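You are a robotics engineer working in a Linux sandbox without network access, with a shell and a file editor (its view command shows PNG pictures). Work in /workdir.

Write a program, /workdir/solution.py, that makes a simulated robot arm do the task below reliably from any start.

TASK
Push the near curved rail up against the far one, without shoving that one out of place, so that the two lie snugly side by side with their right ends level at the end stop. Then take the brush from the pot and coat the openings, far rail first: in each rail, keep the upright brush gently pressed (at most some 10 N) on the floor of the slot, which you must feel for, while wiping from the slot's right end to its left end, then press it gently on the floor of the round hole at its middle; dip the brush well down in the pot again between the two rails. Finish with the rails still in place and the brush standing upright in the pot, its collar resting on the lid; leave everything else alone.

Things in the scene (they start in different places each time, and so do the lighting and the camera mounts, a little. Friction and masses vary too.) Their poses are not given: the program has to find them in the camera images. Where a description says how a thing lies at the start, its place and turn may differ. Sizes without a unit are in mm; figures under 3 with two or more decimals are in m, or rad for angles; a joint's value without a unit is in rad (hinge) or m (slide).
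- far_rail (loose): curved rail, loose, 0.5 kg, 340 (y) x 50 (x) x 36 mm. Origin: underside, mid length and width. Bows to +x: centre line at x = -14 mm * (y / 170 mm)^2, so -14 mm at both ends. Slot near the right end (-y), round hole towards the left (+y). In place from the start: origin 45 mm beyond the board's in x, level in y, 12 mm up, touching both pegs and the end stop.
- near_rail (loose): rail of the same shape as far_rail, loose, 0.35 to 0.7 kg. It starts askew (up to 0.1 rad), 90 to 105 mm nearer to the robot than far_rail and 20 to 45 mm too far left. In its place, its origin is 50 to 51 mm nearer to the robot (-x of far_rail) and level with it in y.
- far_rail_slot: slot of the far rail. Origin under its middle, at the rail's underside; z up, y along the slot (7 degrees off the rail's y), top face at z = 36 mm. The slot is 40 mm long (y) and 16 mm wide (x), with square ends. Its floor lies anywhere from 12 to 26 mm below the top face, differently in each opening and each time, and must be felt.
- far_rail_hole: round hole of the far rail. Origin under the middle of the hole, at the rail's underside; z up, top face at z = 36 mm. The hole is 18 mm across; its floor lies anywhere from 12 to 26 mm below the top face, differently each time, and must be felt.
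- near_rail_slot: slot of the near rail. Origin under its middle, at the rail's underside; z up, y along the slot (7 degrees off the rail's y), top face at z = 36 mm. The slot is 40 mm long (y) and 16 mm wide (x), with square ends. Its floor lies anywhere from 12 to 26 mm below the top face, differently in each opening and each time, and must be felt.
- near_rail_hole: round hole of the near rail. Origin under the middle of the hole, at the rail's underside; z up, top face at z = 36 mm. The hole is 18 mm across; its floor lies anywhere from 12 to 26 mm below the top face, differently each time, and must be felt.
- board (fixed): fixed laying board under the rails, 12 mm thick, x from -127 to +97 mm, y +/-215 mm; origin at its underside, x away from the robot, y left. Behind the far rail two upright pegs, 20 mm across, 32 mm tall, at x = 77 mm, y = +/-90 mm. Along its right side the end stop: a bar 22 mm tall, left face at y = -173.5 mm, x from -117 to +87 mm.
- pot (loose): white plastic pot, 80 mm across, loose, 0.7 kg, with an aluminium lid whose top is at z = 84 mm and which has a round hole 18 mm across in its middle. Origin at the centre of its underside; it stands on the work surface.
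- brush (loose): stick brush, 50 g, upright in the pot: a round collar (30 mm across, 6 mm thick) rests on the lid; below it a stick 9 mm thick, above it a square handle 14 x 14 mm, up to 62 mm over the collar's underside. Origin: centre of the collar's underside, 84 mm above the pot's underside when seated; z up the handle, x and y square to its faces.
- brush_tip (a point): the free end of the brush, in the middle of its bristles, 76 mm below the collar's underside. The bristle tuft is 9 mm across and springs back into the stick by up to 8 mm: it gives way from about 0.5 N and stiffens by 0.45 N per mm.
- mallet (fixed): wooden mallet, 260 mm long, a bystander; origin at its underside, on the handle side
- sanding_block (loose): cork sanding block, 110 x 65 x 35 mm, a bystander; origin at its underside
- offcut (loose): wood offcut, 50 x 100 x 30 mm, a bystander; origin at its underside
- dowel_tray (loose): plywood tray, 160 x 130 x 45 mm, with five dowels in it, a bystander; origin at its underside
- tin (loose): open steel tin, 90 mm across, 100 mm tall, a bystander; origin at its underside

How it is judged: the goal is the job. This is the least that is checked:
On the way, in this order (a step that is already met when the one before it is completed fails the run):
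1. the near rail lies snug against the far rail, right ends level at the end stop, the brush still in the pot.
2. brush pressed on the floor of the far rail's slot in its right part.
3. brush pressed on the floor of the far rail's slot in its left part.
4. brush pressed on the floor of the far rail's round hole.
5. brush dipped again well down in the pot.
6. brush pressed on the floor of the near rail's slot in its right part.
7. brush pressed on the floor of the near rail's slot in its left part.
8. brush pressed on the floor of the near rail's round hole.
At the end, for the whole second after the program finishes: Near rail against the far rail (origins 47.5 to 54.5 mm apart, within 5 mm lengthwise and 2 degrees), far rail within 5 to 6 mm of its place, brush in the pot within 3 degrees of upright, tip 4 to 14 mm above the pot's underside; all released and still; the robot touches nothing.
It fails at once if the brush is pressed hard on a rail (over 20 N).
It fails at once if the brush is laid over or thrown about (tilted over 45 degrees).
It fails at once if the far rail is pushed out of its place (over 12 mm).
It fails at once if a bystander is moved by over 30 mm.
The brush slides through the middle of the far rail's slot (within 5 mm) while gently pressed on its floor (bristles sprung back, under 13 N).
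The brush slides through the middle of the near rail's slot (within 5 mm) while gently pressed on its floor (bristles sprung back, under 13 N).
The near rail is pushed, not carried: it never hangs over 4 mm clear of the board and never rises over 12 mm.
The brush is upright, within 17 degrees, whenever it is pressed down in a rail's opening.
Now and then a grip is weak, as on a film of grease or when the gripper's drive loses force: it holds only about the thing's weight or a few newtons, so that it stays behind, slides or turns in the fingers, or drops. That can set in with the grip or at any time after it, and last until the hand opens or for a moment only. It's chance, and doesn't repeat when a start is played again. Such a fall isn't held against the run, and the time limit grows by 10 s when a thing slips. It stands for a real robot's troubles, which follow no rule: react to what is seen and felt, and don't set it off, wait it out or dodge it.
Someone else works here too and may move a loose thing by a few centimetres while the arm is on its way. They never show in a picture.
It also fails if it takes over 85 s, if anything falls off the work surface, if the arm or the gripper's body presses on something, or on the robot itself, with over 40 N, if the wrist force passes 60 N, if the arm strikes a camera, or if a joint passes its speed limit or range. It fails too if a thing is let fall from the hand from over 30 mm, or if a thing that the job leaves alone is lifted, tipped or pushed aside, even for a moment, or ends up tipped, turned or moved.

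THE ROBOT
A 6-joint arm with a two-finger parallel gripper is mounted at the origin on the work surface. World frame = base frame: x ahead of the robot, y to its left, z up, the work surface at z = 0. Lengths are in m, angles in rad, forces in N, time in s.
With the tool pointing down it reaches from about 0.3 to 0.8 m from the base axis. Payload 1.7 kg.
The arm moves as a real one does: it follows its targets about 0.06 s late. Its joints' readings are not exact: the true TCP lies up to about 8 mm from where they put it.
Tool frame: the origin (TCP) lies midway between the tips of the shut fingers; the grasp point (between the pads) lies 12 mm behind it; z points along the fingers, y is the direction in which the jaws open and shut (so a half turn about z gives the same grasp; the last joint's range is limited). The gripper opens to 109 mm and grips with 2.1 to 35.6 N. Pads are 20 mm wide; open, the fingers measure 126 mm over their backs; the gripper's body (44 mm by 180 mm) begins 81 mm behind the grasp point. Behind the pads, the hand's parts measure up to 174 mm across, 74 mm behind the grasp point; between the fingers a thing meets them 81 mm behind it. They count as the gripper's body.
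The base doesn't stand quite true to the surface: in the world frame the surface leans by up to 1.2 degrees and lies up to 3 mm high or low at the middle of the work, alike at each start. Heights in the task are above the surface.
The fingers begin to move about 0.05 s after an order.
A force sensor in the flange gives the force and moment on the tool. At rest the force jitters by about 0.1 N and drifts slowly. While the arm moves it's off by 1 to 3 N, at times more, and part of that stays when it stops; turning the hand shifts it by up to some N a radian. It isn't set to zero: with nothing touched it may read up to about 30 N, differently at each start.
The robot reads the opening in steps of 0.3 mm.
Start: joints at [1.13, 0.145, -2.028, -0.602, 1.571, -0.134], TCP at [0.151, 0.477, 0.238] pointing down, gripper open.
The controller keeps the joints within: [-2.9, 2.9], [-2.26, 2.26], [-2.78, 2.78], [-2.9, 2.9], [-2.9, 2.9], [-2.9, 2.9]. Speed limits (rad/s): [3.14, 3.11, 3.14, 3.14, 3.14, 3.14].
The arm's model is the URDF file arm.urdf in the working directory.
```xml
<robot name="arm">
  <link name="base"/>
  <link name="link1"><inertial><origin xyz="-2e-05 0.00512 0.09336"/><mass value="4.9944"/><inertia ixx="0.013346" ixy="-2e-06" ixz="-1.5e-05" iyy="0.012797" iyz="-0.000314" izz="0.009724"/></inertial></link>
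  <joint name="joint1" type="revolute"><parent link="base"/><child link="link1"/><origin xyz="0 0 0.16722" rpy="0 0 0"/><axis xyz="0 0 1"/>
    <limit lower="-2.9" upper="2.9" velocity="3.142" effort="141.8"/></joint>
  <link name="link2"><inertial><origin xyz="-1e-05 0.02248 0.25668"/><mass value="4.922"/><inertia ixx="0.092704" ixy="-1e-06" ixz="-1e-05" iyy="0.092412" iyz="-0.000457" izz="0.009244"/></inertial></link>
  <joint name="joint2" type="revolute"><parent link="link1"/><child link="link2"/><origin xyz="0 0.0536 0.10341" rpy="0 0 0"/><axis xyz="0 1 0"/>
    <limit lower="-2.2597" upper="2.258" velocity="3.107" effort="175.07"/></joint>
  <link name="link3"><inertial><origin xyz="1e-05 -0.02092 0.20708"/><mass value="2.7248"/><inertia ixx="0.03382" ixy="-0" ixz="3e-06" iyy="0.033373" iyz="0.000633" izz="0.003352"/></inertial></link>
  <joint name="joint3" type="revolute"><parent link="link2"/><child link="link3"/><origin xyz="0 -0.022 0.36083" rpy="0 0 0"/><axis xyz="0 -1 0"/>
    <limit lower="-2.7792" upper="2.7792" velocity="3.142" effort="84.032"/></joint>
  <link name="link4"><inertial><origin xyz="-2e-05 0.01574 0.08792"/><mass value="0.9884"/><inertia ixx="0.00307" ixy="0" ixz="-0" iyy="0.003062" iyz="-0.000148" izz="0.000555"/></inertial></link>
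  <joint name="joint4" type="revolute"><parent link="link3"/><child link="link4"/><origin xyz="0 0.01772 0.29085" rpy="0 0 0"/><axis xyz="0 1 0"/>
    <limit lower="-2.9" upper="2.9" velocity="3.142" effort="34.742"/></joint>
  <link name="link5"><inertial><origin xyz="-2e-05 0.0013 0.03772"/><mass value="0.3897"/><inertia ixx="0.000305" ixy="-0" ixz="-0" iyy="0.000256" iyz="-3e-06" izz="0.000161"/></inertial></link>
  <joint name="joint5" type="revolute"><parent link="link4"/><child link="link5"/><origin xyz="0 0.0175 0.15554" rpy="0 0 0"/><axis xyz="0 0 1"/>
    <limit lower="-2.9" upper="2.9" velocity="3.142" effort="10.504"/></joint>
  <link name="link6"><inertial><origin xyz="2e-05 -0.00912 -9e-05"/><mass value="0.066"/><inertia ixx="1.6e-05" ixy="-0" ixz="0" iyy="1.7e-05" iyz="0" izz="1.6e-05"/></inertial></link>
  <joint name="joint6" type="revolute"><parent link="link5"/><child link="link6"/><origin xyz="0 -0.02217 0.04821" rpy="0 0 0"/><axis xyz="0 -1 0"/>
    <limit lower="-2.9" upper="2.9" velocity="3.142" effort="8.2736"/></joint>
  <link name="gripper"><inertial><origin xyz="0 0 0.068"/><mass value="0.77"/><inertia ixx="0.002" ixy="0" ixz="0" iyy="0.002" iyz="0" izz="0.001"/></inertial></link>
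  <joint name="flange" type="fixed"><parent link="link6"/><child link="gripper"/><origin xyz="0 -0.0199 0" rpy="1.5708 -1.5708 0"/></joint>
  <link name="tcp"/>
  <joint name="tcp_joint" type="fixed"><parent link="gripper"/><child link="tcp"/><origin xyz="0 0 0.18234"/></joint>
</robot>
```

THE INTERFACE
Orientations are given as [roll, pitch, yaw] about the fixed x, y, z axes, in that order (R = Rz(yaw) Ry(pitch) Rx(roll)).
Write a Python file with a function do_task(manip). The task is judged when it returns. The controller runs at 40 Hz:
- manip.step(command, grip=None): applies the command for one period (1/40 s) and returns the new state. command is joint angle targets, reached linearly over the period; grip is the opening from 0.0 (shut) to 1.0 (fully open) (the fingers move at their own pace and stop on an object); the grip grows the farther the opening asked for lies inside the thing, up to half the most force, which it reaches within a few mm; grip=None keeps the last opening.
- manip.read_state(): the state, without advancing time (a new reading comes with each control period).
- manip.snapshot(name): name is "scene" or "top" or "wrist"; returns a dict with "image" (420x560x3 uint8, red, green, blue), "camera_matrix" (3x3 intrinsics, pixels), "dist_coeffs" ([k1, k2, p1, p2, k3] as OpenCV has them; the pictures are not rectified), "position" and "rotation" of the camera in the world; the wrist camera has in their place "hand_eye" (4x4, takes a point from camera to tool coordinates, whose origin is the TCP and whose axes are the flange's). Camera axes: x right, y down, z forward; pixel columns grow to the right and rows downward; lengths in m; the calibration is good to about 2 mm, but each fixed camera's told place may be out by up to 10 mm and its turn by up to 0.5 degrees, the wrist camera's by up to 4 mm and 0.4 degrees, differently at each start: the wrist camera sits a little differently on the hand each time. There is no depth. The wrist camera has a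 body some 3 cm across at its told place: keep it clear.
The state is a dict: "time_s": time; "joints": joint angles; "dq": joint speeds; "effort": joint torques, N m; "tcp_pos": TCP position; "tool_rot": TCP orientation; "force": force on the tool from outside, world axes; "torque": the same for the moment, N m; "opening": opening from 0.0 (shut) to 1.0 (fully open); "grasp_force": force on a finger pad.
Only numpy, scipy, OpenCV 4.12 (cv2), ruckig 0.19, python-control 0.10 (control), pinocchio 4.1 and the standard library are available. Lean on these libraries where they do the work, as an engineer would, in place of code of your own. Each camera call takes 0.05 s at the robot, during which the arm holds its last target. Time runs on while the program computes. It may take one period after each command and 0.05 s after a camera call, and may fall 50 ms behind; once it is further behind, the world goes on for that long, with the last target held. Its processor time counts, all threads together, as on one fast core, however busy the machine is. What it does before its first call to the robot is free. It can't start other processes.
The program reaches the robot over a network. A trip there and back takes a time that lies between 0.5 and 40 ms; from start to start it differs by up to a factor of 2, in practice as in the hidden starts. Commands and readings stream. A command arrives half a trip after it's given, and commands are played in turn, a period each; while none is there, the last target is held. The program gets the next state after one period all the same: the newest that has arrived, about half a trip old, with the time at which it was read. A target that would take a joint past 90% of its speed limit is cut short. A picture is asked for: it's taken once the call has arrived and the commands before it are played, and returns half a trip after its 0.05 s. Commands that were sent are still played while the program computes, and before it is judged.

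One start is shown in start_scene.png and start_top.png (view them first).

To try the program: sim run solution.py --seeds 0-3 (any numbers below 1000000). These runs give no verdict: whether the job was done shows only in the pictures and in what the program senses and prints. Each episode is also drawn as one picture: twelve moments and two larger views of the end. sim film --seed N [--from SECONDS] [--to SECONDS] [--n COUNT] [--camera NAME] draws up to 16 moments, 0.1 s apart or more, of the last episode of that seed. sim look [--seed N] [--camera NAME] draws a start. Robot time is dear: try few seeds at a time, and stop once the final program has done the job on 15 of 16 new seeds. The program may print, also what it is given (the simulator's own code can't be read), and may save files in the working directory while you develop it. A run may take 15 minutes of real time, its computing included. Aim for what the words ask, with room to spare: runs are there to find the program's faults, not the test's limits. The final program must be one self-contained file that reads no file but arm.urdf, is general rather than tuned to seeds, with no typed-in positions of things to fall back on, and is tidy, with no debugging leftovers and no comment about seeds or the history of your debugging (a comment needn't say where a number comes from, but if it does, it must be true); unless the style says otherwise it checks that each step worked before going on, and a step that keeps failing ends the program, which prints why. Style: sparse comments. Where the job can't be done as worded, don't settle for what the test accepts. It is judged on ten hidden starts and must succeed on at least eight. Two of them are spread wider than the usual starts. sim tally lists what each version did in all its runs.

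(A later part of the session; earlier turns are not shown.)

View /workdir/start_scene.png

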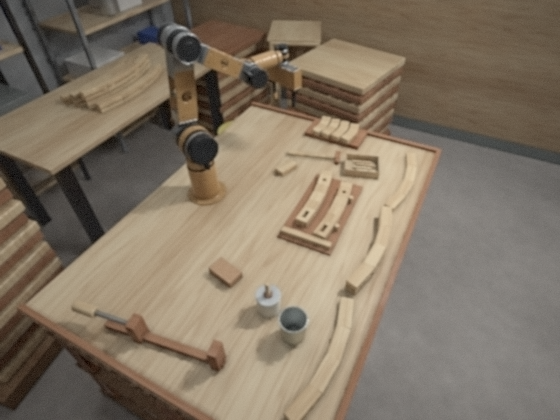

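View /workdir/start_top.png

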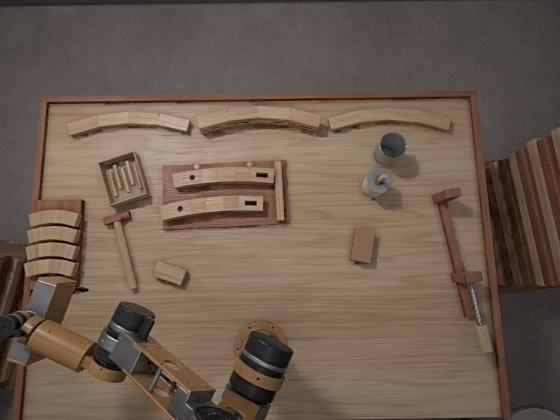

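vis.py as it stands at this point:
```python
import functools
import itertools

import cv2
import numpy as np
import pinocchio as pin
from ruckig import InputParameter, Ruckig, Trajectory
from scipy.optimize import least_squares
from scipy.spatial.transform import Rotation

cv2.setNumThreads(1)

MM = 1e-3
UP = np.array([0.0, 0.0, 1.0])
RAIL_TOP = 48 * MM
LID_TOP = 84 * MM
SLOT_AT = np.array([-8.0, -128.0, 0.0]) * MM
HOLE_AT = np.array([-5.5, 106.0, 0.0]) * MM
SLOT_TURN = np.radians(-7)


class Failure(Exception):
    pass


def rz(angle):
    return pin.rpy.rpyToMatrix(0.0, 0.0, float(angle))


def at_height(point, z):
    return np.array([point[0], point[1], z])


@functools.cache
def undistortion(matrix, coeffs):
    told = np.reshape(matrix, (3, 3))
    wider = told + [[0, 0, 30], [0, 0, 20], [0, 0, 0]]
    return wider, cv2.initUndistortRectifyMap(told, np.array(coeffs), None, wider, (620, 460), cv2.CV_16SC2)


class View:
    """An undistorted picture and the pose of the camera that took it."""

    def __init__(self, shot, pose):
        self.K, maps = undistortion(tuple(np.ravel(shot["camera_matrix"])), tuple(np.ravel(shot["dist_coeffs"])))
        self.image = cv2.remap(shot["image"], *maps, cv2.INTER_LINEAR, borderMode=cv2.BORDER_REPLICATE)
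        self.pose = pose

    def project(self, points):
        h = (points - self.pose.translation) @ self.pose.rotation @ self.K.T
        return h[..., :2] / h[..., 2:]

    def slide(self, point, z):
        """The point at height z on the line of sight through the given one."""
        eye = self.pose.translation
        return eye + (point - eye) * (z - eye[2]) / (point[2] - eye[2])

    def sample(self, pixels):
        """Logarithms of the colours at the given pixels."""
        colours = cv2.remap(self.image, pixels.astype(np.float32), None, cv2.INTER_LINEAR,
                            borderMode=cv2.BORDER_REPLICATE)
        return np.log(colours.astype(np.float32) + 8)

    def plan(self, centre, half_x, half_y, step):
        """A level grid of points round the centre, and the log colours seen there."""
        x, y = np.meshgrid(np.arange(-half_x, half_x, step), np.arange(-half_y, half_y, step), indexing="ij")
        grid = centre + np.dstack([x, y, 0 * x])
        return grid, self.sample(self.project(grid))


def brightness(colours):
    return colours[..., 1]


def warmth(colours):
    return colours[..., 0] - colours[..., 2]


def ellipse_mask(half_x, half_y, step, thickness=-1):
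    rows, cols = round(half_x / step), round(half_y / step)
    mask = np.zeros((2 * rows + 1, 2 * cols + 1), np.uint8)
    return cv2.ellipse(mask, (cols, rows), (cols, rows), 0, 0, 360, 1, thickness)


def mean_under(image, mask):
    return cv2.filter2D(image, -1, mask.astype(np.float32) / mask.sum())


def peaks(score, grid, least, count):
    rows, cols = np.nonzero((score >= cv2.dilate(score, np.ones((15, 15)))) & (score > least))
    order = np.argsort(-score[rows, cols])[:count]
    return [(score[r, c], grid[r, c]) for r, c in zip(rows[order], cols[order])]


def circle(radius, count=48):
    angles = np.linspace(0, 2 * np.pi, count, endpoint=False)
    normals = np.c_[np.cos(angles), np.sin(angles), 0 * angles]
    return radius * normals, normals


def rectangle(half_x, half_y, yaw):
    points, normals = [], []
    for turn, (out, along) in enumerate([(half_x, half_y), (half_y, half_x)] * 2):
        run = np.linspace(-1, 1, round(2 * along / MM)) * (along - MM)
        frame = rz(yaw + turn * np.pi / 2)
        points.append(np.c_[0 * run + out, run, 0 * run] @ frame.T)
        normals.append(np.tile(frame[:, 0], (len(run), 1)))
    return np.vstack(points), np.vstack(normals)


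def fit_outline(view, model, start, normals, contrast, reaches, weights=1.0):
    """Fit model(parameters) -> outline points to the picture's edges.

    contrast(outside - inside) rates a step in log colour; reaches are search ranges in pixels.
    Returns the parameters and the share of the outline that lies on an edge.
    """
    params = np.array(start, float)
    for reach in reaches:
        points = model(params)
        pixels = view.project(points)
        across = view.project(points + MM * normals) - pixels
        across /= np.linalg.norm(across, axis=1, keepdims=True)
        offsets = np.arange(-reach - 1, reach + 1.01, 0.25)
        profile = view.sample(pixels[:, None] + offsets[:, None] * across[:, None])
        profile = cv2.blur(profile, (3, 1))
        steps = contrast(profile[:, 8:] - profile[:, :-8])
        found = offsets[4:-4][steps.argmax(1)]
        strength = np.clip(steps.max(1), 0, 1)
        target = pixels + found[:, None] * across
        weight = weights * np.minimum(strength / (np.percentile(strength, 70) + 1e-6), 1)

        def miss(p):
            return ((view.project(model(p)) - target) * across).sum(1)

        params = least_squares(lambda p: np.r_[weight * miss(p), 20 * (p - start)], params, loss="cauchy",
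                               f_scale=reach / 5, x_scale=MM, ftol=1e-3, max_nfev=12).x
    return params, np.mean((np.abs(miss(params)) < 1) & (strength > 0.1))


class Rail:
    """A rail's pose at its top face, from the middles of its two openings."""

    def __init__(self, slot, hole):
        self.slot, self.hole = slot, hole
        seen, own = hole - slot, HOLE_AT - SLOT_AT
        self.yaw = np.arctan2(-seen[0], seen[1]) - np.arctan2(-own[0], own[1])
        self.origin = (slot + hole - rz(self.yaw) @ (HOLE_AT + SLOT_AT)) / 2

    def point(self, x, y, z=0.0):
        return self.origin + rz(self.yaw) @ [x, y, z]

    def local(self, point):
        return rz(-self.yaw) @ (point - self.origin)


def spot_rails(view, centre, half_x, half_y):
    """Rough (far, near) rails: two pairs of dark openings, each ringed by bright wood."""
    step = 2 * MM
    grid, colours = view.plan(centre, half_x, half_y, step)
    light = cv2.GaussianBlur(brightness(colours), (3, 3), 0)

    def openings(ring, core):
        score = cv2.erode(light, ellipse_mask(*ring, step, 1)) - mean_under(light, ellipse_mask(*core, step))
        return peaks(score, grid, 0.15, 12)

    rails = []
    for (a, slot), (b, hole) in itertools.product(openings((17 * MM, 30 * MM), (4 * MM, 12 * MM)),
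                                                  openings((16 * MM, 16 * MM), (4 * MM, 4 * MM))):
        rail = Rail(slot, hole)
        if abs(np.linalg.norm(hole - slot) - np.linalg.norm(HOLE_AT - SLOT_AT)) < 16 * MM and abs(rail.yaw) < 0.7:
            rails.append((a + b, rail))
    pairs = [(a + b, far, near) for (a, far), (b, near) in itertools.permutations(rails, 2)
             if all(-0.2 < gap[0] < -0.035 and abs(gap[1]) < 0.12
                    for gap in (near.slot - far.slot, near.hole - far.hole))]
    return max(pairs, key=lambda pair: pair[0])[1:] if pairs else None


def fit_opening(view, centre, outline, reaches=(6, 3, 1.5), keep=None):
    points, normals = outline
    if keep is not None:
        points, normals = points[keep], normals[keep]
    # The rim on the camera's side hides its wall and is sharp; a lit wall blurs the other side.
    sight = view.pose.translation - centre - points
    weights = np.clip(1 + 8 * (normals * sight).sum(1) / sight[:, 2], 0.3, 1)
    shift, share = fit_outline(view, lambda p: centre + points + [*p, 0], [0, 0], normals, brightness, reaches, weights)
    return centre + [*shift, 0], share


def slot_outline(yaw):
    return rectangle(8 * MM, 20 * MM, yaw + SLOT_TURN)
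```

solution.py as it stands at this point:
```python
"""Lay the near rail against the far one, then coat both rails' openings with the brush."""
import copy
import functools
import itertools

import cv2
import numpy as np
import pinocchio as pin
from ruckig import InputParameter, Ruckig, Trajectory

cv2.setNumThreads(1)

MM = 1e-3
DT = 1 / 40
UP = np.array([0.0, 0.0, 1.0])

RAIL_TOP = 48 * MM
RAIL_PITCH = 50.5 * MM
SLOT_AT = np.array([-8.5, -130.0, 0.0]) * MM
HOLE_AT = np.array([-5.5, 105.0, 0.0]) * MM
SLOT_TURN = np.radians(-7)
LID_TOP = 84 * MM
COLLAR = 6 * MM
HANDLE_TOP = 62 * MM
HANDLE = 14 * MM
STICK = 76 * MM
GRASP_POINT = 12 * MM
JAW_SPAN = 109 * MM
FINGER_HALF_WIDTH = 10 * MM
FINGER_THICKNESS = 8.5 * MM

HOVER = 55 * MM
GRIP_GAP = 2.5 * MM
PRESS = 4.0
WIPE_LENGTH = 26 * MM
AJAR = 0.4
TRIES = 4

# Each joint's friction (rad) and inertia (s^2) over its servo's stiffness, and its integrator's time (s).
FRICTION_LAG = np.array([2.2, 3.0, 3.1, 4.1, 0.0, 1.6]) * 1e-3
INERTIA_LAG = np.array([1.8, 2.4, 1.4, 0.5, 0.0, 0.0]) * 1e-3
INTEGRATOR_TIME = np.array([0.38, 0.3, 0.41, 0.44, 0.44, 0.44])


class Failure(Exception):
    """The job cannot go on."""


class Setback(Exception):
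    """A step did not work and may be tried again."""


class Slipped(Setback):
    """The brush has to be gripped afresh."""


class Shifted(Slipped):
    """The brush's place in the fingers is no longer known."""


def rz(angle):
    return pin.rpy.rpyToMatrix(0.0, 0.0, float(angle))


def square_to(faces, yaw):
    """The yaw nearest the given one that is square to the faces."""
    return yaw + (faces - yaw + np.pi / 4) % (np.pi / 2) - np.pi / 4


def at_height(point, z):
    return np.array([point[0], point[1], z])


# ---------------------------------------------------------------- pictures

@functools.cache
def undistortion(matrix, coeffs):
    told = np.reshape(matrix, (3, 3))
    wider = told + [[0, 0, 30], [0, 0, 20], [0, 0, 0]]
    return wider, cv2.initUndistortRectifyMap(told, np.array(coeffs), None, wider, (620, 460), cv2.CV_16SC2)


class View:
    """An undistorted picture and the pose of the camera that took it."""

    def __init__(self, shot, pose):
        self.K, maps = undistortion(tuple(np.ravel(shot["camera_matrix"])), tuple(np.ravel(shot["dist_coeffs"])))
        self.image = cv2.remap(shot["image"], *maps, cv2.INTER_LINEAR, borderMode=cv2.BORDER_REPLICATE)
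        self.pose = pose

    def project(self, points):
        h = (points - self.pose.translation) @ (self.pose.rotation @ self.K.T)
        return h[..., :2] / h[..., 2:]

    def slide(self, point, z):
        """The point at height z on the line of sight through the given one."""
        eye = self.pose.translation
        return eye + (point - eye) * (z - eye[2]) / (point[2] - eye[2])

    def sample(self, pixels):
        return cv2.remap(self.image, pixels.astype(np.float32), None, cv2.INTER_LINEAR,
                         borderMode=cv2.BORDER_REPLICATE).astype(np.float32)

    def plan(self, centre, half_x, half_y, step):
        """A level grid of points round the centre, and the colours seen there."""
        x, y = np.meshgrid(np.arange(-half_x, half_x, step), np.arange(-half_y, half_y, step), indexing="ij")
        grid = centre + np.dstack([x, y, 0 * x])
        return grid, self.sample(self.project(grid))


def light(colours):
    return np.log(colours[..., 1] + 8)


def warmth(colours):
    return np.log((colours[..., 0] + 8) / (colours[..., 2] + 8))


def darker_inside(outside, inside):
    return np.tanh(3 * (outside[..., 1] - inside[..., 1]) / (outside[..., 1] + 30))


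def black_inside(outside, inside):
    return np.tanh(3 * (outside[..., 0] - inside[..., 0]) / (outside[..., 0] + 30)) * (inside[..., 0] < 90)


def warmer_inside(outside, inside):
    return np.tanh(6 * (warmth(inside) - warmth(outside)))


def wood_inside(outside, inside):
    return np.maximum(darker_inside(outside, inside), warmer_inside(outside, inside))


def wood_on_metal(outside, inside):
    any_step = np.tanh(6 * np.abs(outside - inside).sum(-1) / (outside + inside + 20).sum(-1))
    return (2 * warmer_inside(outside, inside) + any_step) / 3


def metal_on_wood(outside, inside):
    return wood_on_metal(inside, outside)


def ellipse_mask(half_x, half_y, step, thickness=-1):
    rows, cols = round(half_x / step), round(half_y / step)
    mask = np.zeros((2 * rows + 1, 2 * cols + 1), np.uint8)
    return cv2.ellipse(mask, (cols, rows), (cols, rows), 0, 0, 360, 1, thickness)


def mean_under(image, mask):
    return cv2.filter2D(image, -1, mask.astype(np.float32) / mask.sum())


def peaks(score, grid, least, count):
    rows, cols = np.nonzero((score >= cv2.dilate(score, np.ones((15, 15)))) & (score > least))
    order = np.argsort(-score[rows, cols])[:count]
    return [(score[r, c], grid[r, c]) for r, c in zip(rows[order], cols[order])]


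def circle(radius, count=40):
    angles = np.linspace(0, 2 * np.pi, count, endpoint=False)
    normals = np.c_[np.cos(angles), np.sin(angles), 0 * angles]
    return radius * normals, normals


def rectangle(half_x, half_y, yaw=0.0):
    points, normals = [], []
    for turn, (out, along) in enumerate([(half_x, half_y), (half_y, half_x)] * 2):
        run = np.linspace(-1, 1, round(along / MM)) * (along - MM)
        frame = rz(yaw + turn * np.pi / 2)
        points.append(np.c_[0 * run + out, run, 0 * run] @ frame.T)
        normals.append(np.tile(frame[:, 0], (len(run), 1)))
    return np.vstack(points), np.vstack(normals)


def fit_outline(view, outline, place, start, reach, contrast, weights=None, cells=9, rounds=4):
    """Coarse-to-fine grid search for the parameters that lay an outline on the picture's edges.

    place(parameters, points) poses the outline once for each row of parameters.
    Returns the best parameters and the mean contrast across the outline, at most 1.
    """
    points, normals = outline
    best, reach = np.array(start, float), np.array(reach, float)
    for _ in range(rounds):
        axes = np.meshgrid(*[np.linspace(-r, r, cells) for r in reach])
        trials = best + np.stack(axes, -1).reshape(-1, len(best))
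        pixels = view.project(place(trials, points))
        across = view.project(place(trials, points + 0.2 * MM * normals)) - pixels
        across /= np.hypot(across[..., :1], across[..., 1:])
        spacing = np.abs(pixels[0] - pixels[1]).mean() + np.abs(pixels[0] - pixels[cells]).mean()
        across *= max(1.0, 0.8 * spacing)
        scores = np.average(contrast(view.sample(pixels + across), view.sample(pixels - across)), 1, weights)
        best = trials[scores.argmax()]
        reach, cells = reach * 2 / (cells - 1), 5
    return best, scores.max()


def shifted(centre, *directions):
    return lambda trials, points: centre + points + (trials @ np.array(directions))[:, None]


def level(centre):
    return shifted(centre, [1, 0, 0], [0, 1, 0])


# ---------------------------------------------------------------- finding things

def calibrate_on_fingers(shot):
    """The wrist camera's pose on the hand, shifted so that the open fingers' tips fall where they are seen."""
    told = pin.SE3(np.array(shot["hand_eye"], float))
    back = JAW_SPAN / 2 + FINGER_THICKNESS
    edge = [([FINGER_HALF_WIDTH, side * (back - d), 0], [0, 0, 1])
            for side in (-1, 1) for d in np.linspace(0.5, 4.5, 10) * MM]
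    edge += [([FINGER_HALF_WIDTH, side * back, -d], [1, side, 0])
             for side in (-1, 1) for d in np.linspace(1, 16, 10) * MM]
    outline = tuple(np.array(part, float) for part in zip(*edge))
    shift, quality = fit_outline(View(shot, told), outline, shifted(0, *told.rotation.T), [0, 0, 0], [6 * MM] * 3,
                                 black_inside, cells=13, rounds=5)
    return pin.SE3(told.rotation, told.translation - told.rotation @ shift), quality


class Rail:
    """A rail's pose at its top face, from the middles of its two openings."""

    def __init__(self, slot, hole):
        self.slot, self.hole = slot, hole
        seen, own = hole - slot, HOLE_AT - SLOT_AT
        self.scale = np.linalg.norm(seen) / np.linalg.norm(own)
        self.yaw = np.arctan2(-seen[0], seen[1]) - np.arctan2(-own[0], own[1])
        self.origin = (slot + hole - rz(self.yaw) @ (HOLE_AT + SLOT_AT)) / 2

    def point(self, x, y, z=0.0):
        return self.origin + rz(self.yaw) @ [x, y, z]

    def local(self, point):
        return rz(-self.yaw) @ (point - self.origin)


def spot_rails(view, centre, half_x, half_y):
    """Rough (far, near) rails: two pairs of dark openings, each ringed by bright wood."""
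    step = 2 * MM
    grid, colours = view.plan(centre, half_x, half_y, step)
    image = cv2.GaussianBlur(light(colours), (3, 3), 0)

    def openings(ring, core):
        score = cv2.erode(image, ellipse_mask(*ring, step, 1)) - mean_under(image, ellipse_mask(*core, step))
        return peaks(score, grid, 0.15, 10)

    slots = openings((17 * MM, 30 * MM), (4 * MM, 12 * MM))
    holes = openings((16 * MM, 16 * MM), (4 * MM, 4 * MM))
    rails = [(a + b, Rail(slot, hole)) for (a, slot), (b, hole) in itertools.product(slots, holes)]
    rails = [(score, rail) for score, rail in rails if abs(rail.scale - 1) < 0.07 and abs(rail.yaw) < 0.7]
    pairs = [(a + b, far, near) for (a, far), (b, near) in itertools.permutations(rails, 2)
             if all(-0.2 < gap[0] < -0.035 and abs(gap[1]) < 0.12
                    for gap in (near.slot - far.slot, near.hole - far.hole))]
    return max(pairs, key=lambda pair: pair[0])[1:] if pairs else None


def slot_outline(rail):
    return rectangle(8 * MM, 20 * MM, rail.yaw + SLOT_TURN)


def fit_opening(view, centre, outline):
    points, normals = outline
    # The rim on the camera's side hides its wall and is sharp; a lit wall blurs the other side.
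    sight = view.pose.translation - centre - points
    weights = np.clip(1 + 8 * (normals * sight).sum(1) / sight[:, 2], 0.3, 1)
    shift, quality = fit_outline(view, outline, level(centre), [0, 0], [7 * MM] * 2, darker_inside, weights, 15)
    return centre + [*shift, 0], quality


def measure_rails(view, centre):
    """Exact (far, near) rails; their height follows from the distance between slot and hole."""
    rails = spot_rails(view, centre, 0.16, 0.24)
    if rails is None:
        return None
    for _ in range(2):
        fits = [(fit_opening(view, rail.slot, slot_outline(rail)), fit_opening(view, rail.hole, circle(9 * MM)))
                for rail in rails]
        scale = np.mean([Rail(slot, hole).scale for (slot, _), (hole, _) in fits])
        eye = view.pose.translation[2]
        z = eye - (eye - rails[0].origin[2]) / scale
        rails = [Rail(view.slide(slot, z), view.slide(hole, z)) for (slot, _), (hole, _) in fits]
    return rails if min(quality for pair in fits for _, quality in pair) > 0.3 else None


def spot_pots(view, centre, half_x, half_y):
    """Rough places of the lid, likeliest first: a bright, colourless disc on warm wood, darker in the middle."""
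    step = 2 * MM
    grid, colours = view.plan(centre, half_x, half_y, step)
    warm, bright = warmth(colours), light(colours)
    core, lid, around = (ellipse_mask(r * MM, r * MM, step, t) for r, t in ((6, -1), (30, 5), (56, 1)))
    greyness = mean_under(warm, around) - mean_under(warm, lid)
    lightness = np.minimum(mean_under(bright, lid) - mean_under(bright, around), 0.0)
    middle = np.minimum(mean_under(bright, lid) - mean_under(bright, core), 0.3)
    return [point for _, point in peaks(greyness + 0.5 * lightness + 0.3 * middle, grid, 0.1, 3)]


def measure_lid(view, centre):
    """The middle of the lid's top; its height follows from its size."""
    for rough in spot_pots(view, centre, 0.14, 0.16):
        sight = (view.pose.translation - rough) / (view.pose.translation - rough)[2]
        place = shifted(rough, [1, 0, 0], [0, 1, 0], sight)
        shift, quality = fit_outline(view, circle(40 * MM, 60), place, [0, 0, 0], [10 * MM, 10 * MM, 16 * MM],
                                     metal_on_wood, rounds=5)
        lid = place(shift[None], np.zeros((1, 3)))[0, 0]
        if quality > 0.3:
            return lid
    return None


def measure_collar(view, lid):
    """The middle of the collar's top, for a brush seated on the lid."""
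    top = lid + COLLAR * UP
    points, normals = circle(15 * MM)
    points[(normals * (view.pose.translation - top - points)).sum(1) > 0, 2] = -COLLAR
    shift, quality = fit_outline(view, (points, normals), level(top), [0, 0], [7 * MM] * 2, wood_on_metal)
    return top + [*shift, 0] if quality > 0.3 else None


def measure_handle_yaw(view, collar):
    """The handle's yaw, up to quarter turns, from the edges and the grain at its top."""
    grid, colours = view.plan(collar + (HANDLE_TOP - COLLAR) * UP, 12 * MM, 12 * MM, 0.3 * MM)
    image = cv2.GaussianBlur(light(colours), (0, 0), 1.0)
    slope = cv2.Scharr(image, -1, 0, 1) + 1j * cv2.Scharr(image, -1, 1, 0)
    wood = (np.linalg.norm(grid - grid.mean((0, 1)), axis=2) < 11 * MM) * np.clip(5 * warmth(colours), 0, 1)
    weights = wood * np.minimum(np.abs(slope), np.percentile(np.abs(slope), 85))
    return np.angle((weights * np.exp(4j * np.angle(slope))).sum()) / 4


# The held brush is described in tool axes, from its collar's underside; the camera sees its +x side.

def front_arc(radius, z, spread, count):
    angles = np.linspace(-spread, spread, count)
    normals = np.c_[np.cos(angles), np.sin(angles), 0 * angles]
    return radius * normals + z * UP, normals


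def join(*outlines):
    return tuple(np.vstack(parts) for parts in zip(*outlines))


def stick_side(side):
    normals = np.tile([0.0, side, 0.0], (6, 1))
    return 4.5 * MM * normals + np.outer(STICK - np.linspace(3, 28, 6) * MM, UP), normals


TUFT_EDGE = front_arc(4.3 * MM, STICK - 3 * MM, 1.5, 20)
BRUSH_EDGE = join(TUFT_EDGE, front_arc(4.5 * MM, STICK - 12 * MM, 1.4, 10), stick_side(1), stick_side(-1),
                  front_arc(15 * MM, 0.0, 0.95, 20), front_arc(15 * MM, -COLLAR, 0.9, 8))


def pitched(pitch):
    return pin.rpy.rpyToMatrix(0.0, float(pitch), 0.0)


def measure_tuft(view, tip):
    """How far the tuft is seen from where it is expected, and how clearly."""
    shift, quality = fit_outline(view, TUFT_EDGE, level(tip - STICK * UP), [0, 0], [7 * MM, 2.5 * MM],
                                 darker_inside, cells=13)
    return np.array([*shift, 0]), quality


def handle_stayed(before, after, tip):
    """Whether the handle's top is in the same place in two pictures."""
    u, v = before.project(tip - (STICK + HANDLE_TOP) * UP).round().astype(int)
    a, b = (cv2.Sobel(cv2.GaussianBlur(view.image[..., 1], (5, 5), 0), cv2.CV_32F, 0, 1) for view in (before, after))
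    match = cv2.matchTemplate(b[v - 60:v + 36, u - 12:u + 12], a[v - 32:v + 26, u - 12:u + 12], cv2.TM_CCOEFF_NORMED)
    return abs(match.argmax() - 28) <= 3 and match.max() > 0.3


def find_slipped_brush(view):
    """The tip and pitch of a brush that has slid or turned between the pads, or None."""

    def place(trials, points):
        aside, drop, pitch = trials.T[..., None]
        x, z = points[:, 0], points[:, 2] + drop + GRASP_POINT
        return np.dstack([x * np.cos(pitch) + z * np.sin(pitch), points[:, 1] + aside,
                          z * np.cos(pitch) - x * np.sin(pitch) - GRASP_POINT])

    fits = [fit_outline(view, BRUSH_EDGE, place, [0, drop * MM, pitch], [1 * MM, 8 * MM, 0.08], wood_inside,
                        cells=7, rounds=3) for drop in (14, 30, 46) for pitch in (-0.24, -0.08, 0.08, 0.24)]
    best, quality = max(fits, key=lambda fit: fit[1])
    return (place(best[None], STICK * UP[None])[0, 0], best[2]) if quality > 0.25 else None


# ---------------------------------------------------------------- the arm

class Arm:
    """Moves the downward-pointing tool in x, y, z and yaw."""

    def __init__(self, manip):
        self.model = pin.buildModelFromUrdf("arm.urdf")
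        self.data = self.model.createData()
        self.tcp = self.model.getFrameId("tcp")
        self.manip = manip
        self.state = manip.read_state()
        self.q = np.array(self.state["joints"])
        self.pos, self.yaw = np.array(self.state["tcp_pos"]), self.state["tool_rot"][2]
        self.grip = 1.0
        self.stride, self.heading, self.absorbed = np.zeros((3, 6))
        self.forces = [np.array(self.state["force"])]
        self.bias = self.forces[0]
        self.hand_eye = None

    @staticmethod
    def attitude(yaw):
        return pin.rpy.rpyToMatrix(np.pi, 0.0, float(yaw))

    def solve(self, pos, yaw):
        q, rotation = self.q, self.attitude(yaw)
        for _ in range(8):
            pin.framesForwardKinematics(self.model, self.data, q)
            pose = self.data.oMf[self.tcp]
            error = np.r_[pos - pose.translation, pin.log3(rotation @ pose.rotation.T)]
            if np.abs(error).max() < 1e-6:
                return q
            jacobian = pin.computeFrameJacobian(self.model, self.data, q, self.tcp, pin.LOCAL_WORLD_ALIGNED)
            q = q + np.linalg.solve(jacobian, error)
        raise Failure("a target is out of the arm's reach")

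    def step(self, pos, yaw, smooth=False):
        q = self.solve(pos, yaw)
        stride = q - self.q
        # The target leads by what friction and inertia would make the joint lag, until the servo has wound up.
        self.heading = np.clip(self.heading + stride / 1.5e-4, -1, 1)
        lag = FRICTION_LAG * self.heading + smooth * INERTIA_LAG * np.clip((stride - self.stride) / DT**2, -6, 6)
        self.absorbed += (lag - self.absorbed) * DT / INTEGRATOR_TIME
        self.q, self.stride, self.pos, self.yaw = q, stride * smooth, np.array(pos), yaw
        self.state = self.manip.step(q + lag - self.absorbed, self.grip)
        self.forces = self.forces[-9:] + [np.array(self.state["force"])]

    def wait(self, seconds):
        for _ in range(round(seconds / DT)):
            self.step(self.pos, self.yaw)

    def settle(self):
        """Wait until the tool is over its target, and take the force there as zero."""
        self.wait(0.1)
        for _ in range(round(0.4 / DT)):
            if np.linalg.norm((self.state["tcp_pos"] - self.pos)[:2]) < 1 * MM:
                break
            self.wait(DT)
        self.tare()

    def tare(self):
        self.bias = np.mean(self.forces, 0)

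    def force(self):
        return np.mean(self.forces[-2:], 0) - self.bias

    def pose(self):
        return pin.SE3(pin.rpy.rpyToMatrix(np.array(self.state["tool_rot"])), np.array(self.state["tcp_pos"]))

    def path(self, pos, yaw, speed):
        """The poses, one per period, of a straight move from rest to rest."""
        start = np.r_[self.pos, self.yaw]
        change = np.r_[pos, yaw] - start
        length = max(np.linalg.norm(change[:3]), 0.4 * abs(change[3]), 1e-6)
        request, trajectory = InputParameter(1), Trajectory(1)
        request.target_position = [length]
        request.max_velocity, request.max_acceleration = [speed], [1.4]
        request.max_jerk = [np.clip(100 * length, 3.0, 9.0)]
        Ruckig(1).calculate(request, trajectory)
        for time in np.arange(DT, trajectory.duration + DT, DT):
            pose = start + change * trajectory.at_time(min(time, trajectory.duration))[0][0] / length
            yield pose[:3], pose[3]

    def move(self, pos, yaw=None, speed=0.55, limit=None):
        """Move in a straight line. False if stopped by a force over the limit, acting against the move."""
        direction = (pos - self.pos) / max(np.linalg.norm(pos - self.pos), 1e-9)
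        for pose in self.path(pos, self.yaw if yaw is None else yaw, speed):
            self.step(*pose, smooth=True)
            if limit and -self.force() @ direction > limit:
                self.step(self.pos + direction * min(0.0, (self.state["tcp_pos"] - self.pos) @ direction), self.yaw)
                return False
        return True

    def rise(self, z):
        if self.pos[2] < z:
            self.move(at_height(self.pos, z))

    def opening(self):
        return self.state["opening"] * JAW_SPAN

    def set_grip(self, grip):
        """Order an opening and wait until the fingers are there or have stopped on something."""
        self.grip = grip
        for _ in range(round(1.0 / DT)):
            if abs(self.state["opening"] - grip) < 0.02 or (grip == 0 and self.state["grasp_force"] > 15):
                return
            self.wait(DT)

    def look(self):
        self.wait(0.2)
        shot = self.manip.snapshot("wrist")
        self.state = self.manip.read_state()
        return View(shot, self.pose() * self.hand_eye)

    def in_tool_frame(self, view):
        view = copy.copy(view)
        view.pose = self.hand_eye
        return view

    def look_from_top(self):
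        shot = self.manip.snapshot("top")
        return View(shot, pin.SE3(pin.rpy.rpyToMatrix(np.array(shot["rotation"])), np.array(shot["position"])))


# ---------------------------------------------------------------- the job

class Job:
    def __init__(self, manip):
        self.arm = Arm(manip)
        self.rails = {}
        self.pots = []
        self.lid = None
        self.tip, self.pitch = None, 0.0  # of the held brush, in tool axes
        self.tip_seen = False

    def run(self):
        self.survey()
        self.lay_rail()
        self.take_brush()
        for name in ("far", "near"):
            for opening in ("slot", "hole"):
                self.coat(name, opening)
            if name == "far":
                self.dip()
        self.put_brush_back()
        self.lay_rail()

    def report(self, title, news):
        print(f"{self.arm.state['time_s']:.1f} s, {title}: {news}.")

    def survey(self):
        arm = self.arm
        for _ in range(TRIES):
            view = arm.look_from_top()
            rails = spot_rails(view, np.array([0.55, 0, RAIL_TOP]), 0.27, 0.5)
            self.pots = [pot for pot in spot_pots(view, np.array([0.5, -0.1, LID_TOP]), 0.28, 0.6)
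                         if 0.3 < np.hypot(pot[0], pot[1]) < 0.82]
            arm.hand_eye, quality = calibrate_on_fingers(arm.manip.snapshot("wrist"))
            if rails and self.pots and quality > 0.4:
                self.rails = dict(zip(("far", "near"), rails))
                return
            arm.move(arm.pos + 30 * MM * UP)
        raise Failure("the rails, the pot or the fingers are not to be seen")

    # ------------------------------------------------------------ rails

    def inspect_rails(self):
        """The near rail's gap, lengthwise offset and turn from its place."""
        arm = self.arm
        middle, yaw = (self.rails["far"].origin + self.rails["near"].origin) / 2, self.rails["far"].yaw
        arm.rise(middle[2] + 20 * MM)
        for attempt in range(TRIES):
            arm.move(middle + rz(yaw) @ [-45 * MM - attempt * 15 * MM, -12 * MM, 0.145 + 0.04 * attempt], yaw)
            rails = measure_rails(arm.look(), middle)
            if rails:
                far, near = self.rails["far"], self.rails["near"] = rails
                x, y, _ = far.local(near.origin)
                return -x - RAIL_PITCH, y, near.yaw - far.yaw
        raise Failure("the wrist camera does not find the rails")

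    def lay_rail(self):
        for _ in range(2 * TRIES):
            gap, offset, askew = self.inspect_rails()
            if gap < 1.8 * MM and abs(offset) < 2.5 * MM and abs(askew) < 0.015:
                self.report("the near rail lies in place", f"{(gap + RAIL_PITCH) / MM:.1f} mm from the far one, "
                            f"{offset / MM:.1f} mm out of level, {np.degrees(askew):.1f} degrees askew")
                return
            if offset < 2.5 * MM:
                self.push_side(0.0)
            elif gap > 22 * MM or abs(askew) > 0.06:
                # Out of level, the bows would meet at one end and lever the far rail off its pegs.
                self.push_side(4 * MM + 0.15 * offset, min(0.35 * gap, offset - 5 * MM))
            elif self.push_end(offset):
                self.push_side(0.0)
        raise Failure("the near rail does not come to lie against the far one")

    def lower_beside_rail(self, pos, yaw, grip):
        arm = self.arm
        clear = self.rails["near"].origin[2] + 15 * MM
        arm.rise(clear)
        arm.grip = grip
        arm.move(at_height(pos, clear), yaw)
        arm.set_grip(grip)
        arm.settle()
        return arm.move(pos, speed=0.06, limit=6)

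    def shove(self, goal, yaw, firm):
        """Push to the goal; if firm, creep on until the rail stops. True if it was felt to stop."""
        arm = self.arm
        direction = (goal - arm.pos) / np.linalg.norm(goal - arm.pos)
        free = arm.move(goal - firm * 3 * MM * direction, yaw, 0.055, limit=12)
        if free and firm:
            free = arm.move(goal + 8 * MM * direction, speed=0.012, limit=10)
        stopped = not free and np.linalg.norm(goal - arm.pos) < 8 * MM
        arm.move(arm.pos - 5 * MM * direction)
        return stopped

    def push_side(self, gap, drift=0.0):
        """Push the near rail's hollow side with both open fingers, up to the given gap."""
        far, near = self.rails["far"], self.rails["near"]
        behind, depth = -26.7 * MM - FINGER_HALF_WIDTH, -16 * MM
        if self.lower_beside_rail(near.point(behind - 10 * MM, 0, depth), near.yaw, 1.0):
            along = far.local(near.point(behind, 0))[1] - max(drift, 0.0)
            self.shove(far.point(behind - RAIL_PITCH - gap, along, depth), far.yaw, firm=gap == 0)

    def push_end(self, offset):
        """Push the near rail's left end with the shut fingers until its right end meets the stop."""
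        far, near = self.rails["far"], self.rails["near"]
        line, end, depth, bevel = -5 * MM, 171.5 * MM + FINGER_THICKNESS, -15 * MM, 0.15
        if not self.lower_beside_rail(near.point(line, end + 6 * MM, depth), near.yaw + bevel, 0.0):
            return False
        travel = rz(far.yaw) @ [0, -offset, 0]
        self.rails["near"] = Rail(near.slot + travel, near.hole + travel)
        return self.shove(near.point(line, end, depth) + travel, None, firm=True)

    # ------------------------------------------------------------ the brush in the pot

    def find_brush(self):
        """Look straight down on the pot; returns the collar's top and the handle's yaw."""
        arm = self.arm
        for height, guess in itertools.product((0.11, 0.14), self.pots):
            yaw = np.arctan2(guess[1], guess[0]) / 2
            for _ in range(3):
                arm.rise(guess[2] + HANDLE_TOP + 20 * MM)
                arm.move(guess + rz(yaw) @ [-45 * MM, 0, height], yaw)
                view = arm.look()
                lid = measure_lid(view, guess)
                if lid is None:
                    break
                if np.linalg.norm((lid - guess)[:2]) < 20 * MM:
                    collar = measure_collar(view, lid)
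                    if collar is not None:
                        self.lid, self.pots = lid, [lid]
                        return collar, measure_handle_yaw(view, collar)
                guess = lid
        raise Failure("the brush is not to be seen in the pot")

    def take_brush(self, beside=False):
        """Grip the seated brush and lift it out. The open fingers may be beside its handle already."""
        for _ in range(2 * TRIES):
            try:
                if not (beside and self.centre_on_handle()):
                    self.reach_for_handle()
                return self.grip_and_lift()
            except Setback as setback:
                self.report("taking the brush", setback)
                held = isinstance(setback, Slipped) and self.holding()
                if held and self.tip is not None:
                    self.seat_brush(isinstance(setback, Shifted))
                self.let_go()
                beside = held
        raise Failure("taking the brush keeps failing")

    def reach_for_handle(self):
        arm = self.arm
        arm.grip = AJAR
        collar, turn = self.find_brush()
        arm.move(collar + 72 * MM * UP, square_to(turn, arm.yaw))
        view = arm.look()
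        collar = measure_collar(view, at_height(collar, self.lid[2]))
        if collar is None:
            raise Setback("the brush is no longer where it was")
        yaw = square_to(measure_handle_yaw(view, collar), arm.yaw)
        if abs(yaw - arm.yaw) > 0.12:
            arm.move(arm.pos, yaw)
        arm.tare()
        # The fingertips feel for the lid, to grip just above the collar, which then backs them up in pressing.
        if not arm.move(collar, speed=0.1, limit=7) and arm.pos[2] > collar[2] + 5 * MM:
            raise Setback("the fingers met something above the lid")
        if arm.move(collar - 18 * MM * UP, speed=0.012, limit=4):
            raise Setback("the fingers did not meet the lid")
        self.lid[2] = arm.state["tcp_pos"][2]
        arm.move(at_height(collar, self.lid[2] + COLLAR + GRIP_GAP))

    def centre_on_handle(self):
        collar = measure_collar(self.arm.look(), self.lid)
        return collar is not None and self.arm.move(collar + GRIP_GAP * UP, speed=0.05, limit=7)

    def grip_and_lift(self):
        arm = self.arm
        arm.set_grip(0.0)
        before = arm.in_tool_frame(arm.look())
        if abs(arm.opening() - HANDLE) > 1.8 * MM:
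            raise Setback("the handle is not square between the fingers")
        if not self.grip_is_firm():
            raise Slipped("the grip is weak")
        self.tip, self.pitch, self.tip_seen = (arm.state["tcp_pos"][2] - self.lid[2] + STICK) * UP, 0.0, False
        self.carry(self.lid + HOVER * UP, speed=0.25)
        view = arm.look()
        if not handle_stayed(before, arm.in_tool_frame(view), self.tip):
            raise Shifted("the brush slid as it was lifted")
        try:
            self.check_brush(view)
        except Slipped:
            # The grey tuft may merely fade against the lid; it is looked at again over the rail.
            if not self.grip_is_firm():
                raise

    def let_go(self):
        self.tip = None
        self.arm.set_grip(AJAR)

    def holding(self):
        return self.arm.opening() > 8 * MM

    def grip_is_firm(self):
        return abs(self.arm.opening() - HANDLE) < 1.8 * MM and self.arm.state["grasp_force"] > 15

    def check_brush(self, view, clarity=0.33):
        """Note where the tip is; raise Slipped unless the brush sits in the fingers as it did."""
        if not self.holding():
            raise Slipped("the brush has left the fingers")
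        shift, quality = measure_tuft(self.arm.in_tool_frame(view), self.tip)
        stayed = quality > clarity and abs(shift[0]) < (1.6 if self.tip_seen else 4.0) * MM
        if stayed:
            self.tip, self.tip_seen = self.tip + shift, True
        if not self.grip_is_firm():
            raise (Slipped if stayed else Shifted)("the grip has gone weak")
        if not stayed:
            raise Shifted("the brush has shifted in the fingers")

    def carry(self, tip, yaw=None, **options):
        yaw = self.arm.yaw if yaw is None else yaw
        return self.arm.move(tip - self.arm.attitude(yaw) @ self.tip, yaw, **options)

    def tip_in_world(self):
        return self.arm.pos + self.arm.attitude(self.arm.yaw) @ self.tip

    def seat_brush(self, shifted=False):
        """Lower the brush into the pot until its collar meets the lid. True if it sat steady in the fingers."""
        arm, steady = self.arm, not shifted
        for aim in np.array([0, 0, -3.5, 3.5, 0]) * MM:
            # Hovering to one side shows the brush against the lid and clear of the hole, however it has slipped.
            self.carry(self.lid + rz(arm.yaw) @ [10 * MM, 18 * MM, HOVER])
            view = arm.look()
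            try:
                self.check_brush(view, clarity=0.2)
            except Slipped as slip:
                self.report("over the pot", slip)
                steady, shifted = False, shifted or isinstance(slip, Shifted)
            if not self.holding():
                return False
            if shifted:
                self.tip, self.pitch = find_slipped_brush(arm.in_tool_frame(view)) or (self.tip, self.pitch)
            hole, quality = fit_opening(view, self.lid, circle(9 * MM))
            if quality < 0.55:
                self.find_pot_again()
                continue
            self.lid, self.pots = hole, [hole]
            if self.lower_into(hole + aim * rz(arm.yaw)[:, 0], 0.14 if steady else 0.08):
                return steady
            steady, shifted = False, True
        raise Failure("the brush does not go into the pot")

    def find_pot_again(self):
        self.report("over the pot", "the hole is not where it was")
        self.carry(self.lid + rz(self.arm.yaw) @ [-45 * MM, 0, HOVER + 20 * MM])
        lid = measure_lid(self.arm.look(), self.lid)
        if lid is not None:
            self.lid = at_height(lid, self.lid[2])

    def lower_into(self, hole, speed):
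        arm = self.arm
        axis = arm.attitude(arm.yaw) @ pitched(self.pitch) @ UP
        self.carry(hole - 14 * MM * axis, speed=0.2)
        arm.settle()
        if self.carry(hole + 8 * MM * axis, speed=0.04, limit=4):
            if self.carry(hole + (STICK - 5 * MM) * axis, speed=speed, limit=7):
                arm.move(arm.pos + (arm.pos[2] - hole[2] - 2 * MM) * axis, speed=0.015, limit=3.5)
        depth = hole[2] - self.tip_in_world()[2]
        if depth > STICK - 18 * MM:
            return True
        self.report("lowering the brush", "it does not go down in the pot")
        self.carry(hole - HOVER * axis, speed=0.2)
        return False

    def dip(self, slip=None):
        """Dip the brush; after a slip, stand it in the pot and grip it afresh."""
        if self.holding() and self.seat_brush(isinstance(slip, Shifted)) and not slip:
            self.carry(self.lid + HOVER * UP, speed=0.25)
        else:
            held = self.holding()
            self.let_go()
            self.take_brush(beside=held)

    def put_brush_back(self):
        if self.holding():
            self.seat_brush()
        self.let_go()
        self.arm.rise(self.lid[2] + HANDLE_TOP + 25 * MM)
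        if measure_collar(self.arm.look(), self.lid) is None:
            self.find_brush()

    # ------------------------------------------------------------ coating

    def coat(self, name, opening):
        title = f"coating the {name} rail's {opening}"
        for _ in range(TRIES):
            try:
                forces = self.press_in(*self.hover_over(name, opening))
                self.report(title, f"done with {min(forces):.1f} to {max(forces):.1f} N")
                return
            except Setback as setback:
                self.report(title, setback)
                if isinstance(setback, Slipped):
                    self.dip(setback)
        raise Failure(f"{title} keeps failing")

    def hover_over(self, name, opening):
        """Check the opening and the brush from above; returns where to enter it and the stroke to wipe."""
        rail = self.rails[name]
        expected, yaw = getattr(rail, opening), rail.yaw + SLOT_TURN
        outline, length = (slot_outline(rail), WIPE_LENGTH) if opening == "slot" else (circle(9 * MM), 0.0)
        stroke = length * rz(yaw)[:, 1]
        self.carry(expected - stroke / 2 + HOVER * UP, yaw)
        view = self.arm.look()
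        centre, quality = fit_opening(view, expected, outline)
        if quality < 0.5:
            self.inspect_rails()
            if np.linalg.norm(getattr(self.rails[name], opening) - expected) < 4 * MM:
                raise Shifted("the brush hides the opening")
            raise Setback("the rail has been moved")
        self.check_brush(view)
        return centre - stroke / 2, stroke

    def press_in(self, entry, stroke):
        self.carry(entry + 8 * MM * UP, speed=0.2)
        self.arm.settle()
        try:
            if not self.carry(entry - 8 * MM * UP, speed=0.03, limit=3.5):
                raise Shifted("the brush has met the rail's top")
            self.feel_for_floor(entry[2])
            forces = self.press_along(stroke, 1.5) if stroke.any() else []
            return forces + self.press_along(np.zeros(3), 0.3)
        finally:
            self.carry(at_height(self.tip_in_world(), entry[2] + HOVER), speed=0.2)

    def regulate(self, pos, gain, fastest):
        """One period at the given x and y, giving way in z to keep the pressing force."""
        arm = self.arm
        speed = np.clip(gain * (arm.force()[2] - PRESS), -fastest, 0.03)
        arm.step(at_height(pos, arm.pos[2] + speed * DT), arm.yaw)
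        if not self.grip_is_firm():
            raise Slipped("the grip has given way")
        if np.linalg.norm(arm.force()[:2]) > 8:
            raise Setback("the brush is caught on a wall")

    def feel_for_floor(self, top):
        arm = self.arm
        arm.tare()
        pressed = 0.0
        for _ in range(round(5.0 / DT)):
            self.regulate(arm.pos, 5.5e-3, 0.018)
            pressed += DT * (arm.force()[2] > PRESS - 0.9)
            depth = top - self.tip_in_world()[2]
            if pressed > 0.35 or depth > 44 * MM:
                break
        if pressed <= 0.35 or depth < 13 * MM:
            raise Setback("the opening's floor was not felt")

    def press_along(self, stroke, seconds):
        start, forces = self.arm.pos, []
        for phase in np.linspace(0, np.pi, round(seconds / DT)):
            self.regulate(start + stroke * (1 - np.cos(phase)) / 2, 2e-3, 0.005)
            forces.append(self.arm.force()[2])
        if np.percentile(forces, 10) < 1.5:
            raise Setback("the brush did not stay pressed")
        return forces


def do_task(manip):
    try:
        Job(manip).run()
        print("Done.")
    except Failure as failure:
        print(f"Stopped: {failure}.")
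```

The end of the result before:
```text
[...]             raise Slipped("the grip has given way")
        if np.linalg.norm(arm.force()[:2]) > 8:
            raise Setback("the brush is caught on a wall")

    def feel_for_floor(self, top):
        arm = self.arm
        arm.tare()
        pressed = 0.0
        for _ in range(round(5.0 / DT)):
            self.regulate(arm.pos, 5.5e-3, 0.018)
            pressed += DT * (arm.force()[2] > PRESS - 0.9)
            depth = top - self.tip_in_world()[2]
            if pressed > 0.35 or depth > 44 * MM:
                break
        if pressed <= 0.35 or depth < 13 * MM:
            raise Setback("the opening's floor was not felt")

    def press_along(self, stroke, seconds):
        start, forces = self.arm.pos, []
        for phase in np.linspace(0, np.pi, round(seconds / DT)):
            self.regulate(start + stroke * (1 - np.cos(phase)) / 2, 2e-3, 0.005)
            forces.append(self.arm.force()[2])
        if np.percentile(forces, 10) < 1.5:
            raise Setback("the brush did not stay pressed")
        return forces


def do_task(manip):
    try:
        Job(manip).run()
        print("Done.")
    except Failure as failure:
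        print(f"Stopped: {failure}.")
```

```bash
cd /workdir; python - <<'E'
for fn in ('solution.py','solution_dbg.py'):
    s=open(fn).read()
    def rep(a,b):
        global s
        assert a in s,a
        s=s.replace(a,b)
    rep('''    def take_brush(self, beside=False):
        """Grip the seated brush and lift it out. The open fingers may be beside its handle already."""''','''    def take_brush(self, beside=False):
        """Lift the seated brush out. The fingers may be beside its handle, or hold it, already."""''')
    rep('''                if not (beside and self.centre_on_handle()):''','''                if self.tip is None and not (beside and self.centre_on_handle()):''')
    i=s.index("        if self.holding() and self.seat_brush(isinstance(slip");j=s.index("    def put_brush_back")
    s=s[:i]+'''        steady = self.holding() and self.seat_brush(isinstance(slip, Shifted))
        held = self.holding()
        if slip or not steady:
            self.let_go()
        self.take_brush(beside=held)

'''+s[j:]
    rep('''        self.put_brush_back()
        self.lay_rail()

''','''        self.put_brush_back()
        if self.arm.state["time_s"] < LAST_CHECK_BY:
            self.lay_rail()
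        else:
            self.report("the rails", "no time is left to check them again")

''')
    rep("TRIES = 4\n","TRIES = 4\nLAST_CHECK_BY = 80.0\n")
    rep("SLOT_AT = np.array([-8.5, -130.0, 0.0]) * MM","SLOT_AT = np.array([-8.5, -130.0, 0.0]) * MM  # in the rail's own frame, like HOLE_AT")
    rep('''                self.dip()
''','''                self.dip()
                self.report("dipping the brush", "done")
''')
    rep('''            self.find_brush()

''','''            self.find_brush()
        self.report("putting the brush back", "it stands in the pot")

''')
    rep("def rectangle(half_x, half_y, yaw=0.0)","def rectangle(half_x, half_y, yaw)")
    rep('"""Exact (far, near)','"""Refined (far, near)')
    open(fn,'w').write(s)
E
sim run solution.py --seeds 100-107 | tee f1.txt | cut -c1-170
```

```text
seed 100: ran (62.42 s, 0.23 s of it while the program computed)
  peaks (forces smoothed over 0.04 s; joint_speed as a share of its limit): {'wrist_N': 13.72, 'joint_speed': 0.54}
  printed:
    16.5 s, the near rail lies in place: 50.4 mm from the far one, -0.9 mm out of level, -0.1 degrees askew.
    30.0 s, coating the far rail's slot: done with 3.3 to 4.5 N.
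    35.4 s, coating the far rail's hole: done with 3.9 to 4.2 N.
    41.4 s, dipping the brush: done.
    48.5 s, coating the near rail's slot: done with 2.9 to 4.8 N.
    53.7 s, coating the near rail's hole: done with 3.7 to 3.9 N.
    59.5 s, putting the brush back: it stands in the pot.
    61.1 s, the near rail lies in place: 50.4 mm from the far one, -0.8 mm out of level, -0.1 degrees askew.
    Done.
seed 101: ran (60.62 s, 0.15 s of it while the program computed)
  peaks (forces smoothed over 0.04 s; joint_speed as a share of its limit): {'wrist_N': 15.45, 'joint_speed': 0.59}
  printed:
    16.8 s, the near rail lies in place: 50.5 mm from the far one, -0.9 mm out of level, -0.1 degrees askew.
    29.7 s, coating the far rail's slot: done with 2.8 to 4.6 N.
    34.9 s, coating the far rail's hole: done with 3.7 to 4.1 N.
    40.8 s, dipping the brush: done.
    47.3 s, coating the near rail's slot: done with 2.5 to 4.4 N.
    52.2 s, coating the near rail's hole: done with 3.7 to 4.0 N.
    57.9 s, putting the brush back: it stands in the pot.
    59.3 s, the near rail lies in place: 50.4 mm from the far one, -0.8 mm out of level, -0.1 degrees askew.
    Done.
seed 102: ran (61.17 s, 0.16 s of it while the program computed)
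  peaks (forces smoothed over 0.04 s; joint_speed as a share of its limit): {'wrist_N': 18.6, 'joint_speed': 0.53}
  printed:
    16.8 s, the near rail lies in place: 50.4 mm from the far one, -0.7 mm out of level, 0.0 degrees askew.
    29.3 s, coating the far rail's slot: done with 2.8 to 4.4 N.
    34.7 s, coating the far rail's hole: done with 3.5 to 3.7 N.
    40.6 s, dipping the brush: done.
    47.6 s, coating the near rail's slot: done with 3.6 to 5.7 N.
    52.8 s, coating the near rail's hole: done with 3.8 to 4.0 N.
    58.5 s, putting the brush back: it stands in the pot.
    59.9 s, the near rail lies in place: 50.4 mm from the far one, -0.7 mm out of level, 0.0 degrees askew.
    Done.
seed 103: ran (65.8 s, 0.2 s of it while the program computed)
  peaks (forces smoothed over 0.04 s; joint_speed as a share of its limit): {'wrist_N': 17.39, 'joint_speed': 0.48}
  printed:
    16.7 s, the near rail lies in place: 50.4 mm from the far one, -0.6 mm out of level, 0.0 degrees askew.
    22.1 s, taking the brush: the grip is weak.
    31.4 s, coating the far rail's slot: done with 2.9 to 4.6 N.
    37.5 s, coating the far rail's hole: done with 3.7 to 3.9 N.
    43.7 s, dipping the brush: done.
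    50.6 s, coating the near rail's slot: done with 2.3 to 4.2 N.
    56.7 s, coating the near rail's hole: done with 3.9 to 4.2 N.
    62.8 s, putting the brush back: it stands in the pot.
    64.5 s, the near rail lies in place: 50.7 mm from the far one, -0.5 mm out of level, -0.1 degrees askew.
    Done.
seed 104: ran (61.71 s, 0.52 s of it while the program computed)
  peaks (forces smoothed over 0.04 s; joint_speed as a share of its limit): {'wrist_N': 19.26, 'joint_speed': 0.48}
  printed:
    17.4 s, the near rail lies in place: 50.4 mm from the far one, -0.8 mm out of level, -0.0 degrees askew.
    30.2 s, coating the far rail's slot: done with 3.1 to 4.3 N.
    35.1 s, coating the far rail's hole: done with 3.2 to 3.8 N.
    41.1 s, dipping the brush: done.
    47.7 s, coating the near rail's slot: done with 3.0 to 5.2 N.
    53.1 s, coating the near rail's hole: done with 4.5 to 5.9 N.
    58.9 s, putting the brush back: it stands in the pot.
    60.4 s, the near rail lies in place: 50.6 mm from the far one, -0.8 mm out of level, 0.0 degrees askew.
    Done.
seed 105: ran (62.01 s, 0.12 s of it while the program computed)
  peaks (forces smoothed over 0.04 s; joint_speed as a share of its limit): {'wrist_N': 20.17, 'joint_speed': 0.52}
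  printed:
    17.0 s, the near rail lies in place: 50.7 mm from the far one, -0.7 mm out of level, 0.0 degrees askew.
    22.4 s, taking the brush: the grip is weak.
    31.2 s, coating the far rail's slot: done with 2.4 to 4.4 N.
    36.3 s, coating the far rail's hole: done with 3.8 to 4.3 N.
    42.1 s, dipping the brush: done.
    48.7 s, coating the near rail's slot: done with 2.6 to 4.9 N.
    53.7 s, coating the near rail's hole: done with 3.8 to 4.1 N.
    59.4 s, putting the brush back: it stands in the pot.
    60.7 s, the near rail lies in place: 50.7 mm from the far one, -0.6 mm out of level, 0.0 degrees askew.
    Done.
seed 106: ran (62.48 s, 0.28 s of it while the program computed)
  peaks (forces smoothed over 0.04 s; joint_speed as a share of its limit): {'wrist_N': 20.4, 'joint_speed': 0.48}
  printed:
    17.1 s, the near rail lies in place: 50.5 mm from the far one, -0.7 mm out of level, 0.1 degrees askew.
    30.4 s, coating the far rail's slot: done with 2.7 to 4.2 N.
    35.5 s, coating the far rail's hole: done with 3.6 to 4.0 N.
    41.4 s, dipping the brush: done.
    48.4 s, coating the near rail's slot: done with 2.4 to 7.2 N.
    54.0 s, coating the near rail's hole: done with 4.0 to 5.8 N.
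    59.7 s, putting the brush back: it stands in the pot.
    61.2 s, the near rail lies in place: 50.5 mm from the far one, -0.8 mm out of level, 0.0 degrees askew.
    Done.
seed 107: ran (65.21 s, 0.2 s of it while the program computed)
  peaks (forces smoothed over 0.04 s; joint_speed as a share of its limit): {'wrist_N': 19.61, 'joint_speed': 0.55}
  printed:
    17.1 s, the near rail lies in place: 50.5 mm from the far one, -0.7 mm out of level, 0.1 degrees askew.
    31.4 s, coating the far rail's slot: done with 2.6 to 4.0 N.
    36.8 s, coating the far rail's hole: done with 3.7 to 4.4 N.
    38.6 s, over the pot: the brush has shifted in the fingers.
    44.3 s, dipping the brush: done.
    51.3 s, coating the near rail's slot: done with 2.7 to 6.8 N.
    56.4 s, coating the near rail's hole: done with 3.1 to 3.6 N.
    62.3 s, putting the brush back: it stands in the pot.
    63.9 s, the near rail lies in place: 50.7 mm from the far one, -0.7 mm out of level, 0.1 degrees askew.
    Done.
seed 100 drawn, picture: /workdir/pics/film_37_100.png
seed 101 drawn, picture: /workdir/pics/film_37_101.png
seed 102 drawn, picture: /workdir/pics/film_37_102.png
seed 103 drawn, picture: /workdir/pics/film_37_103.png
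seed 104 drawn, picture: /workdir/pics/film_37_104.png
seed 105 drawn, picture: /workdir/pics/film_37_105.png
seed 106 drawn, picture: /workdir/pics/film_37_106.png
seed 107 drawn, picture: /workdir/pics/film_37_107.png
8 run
```

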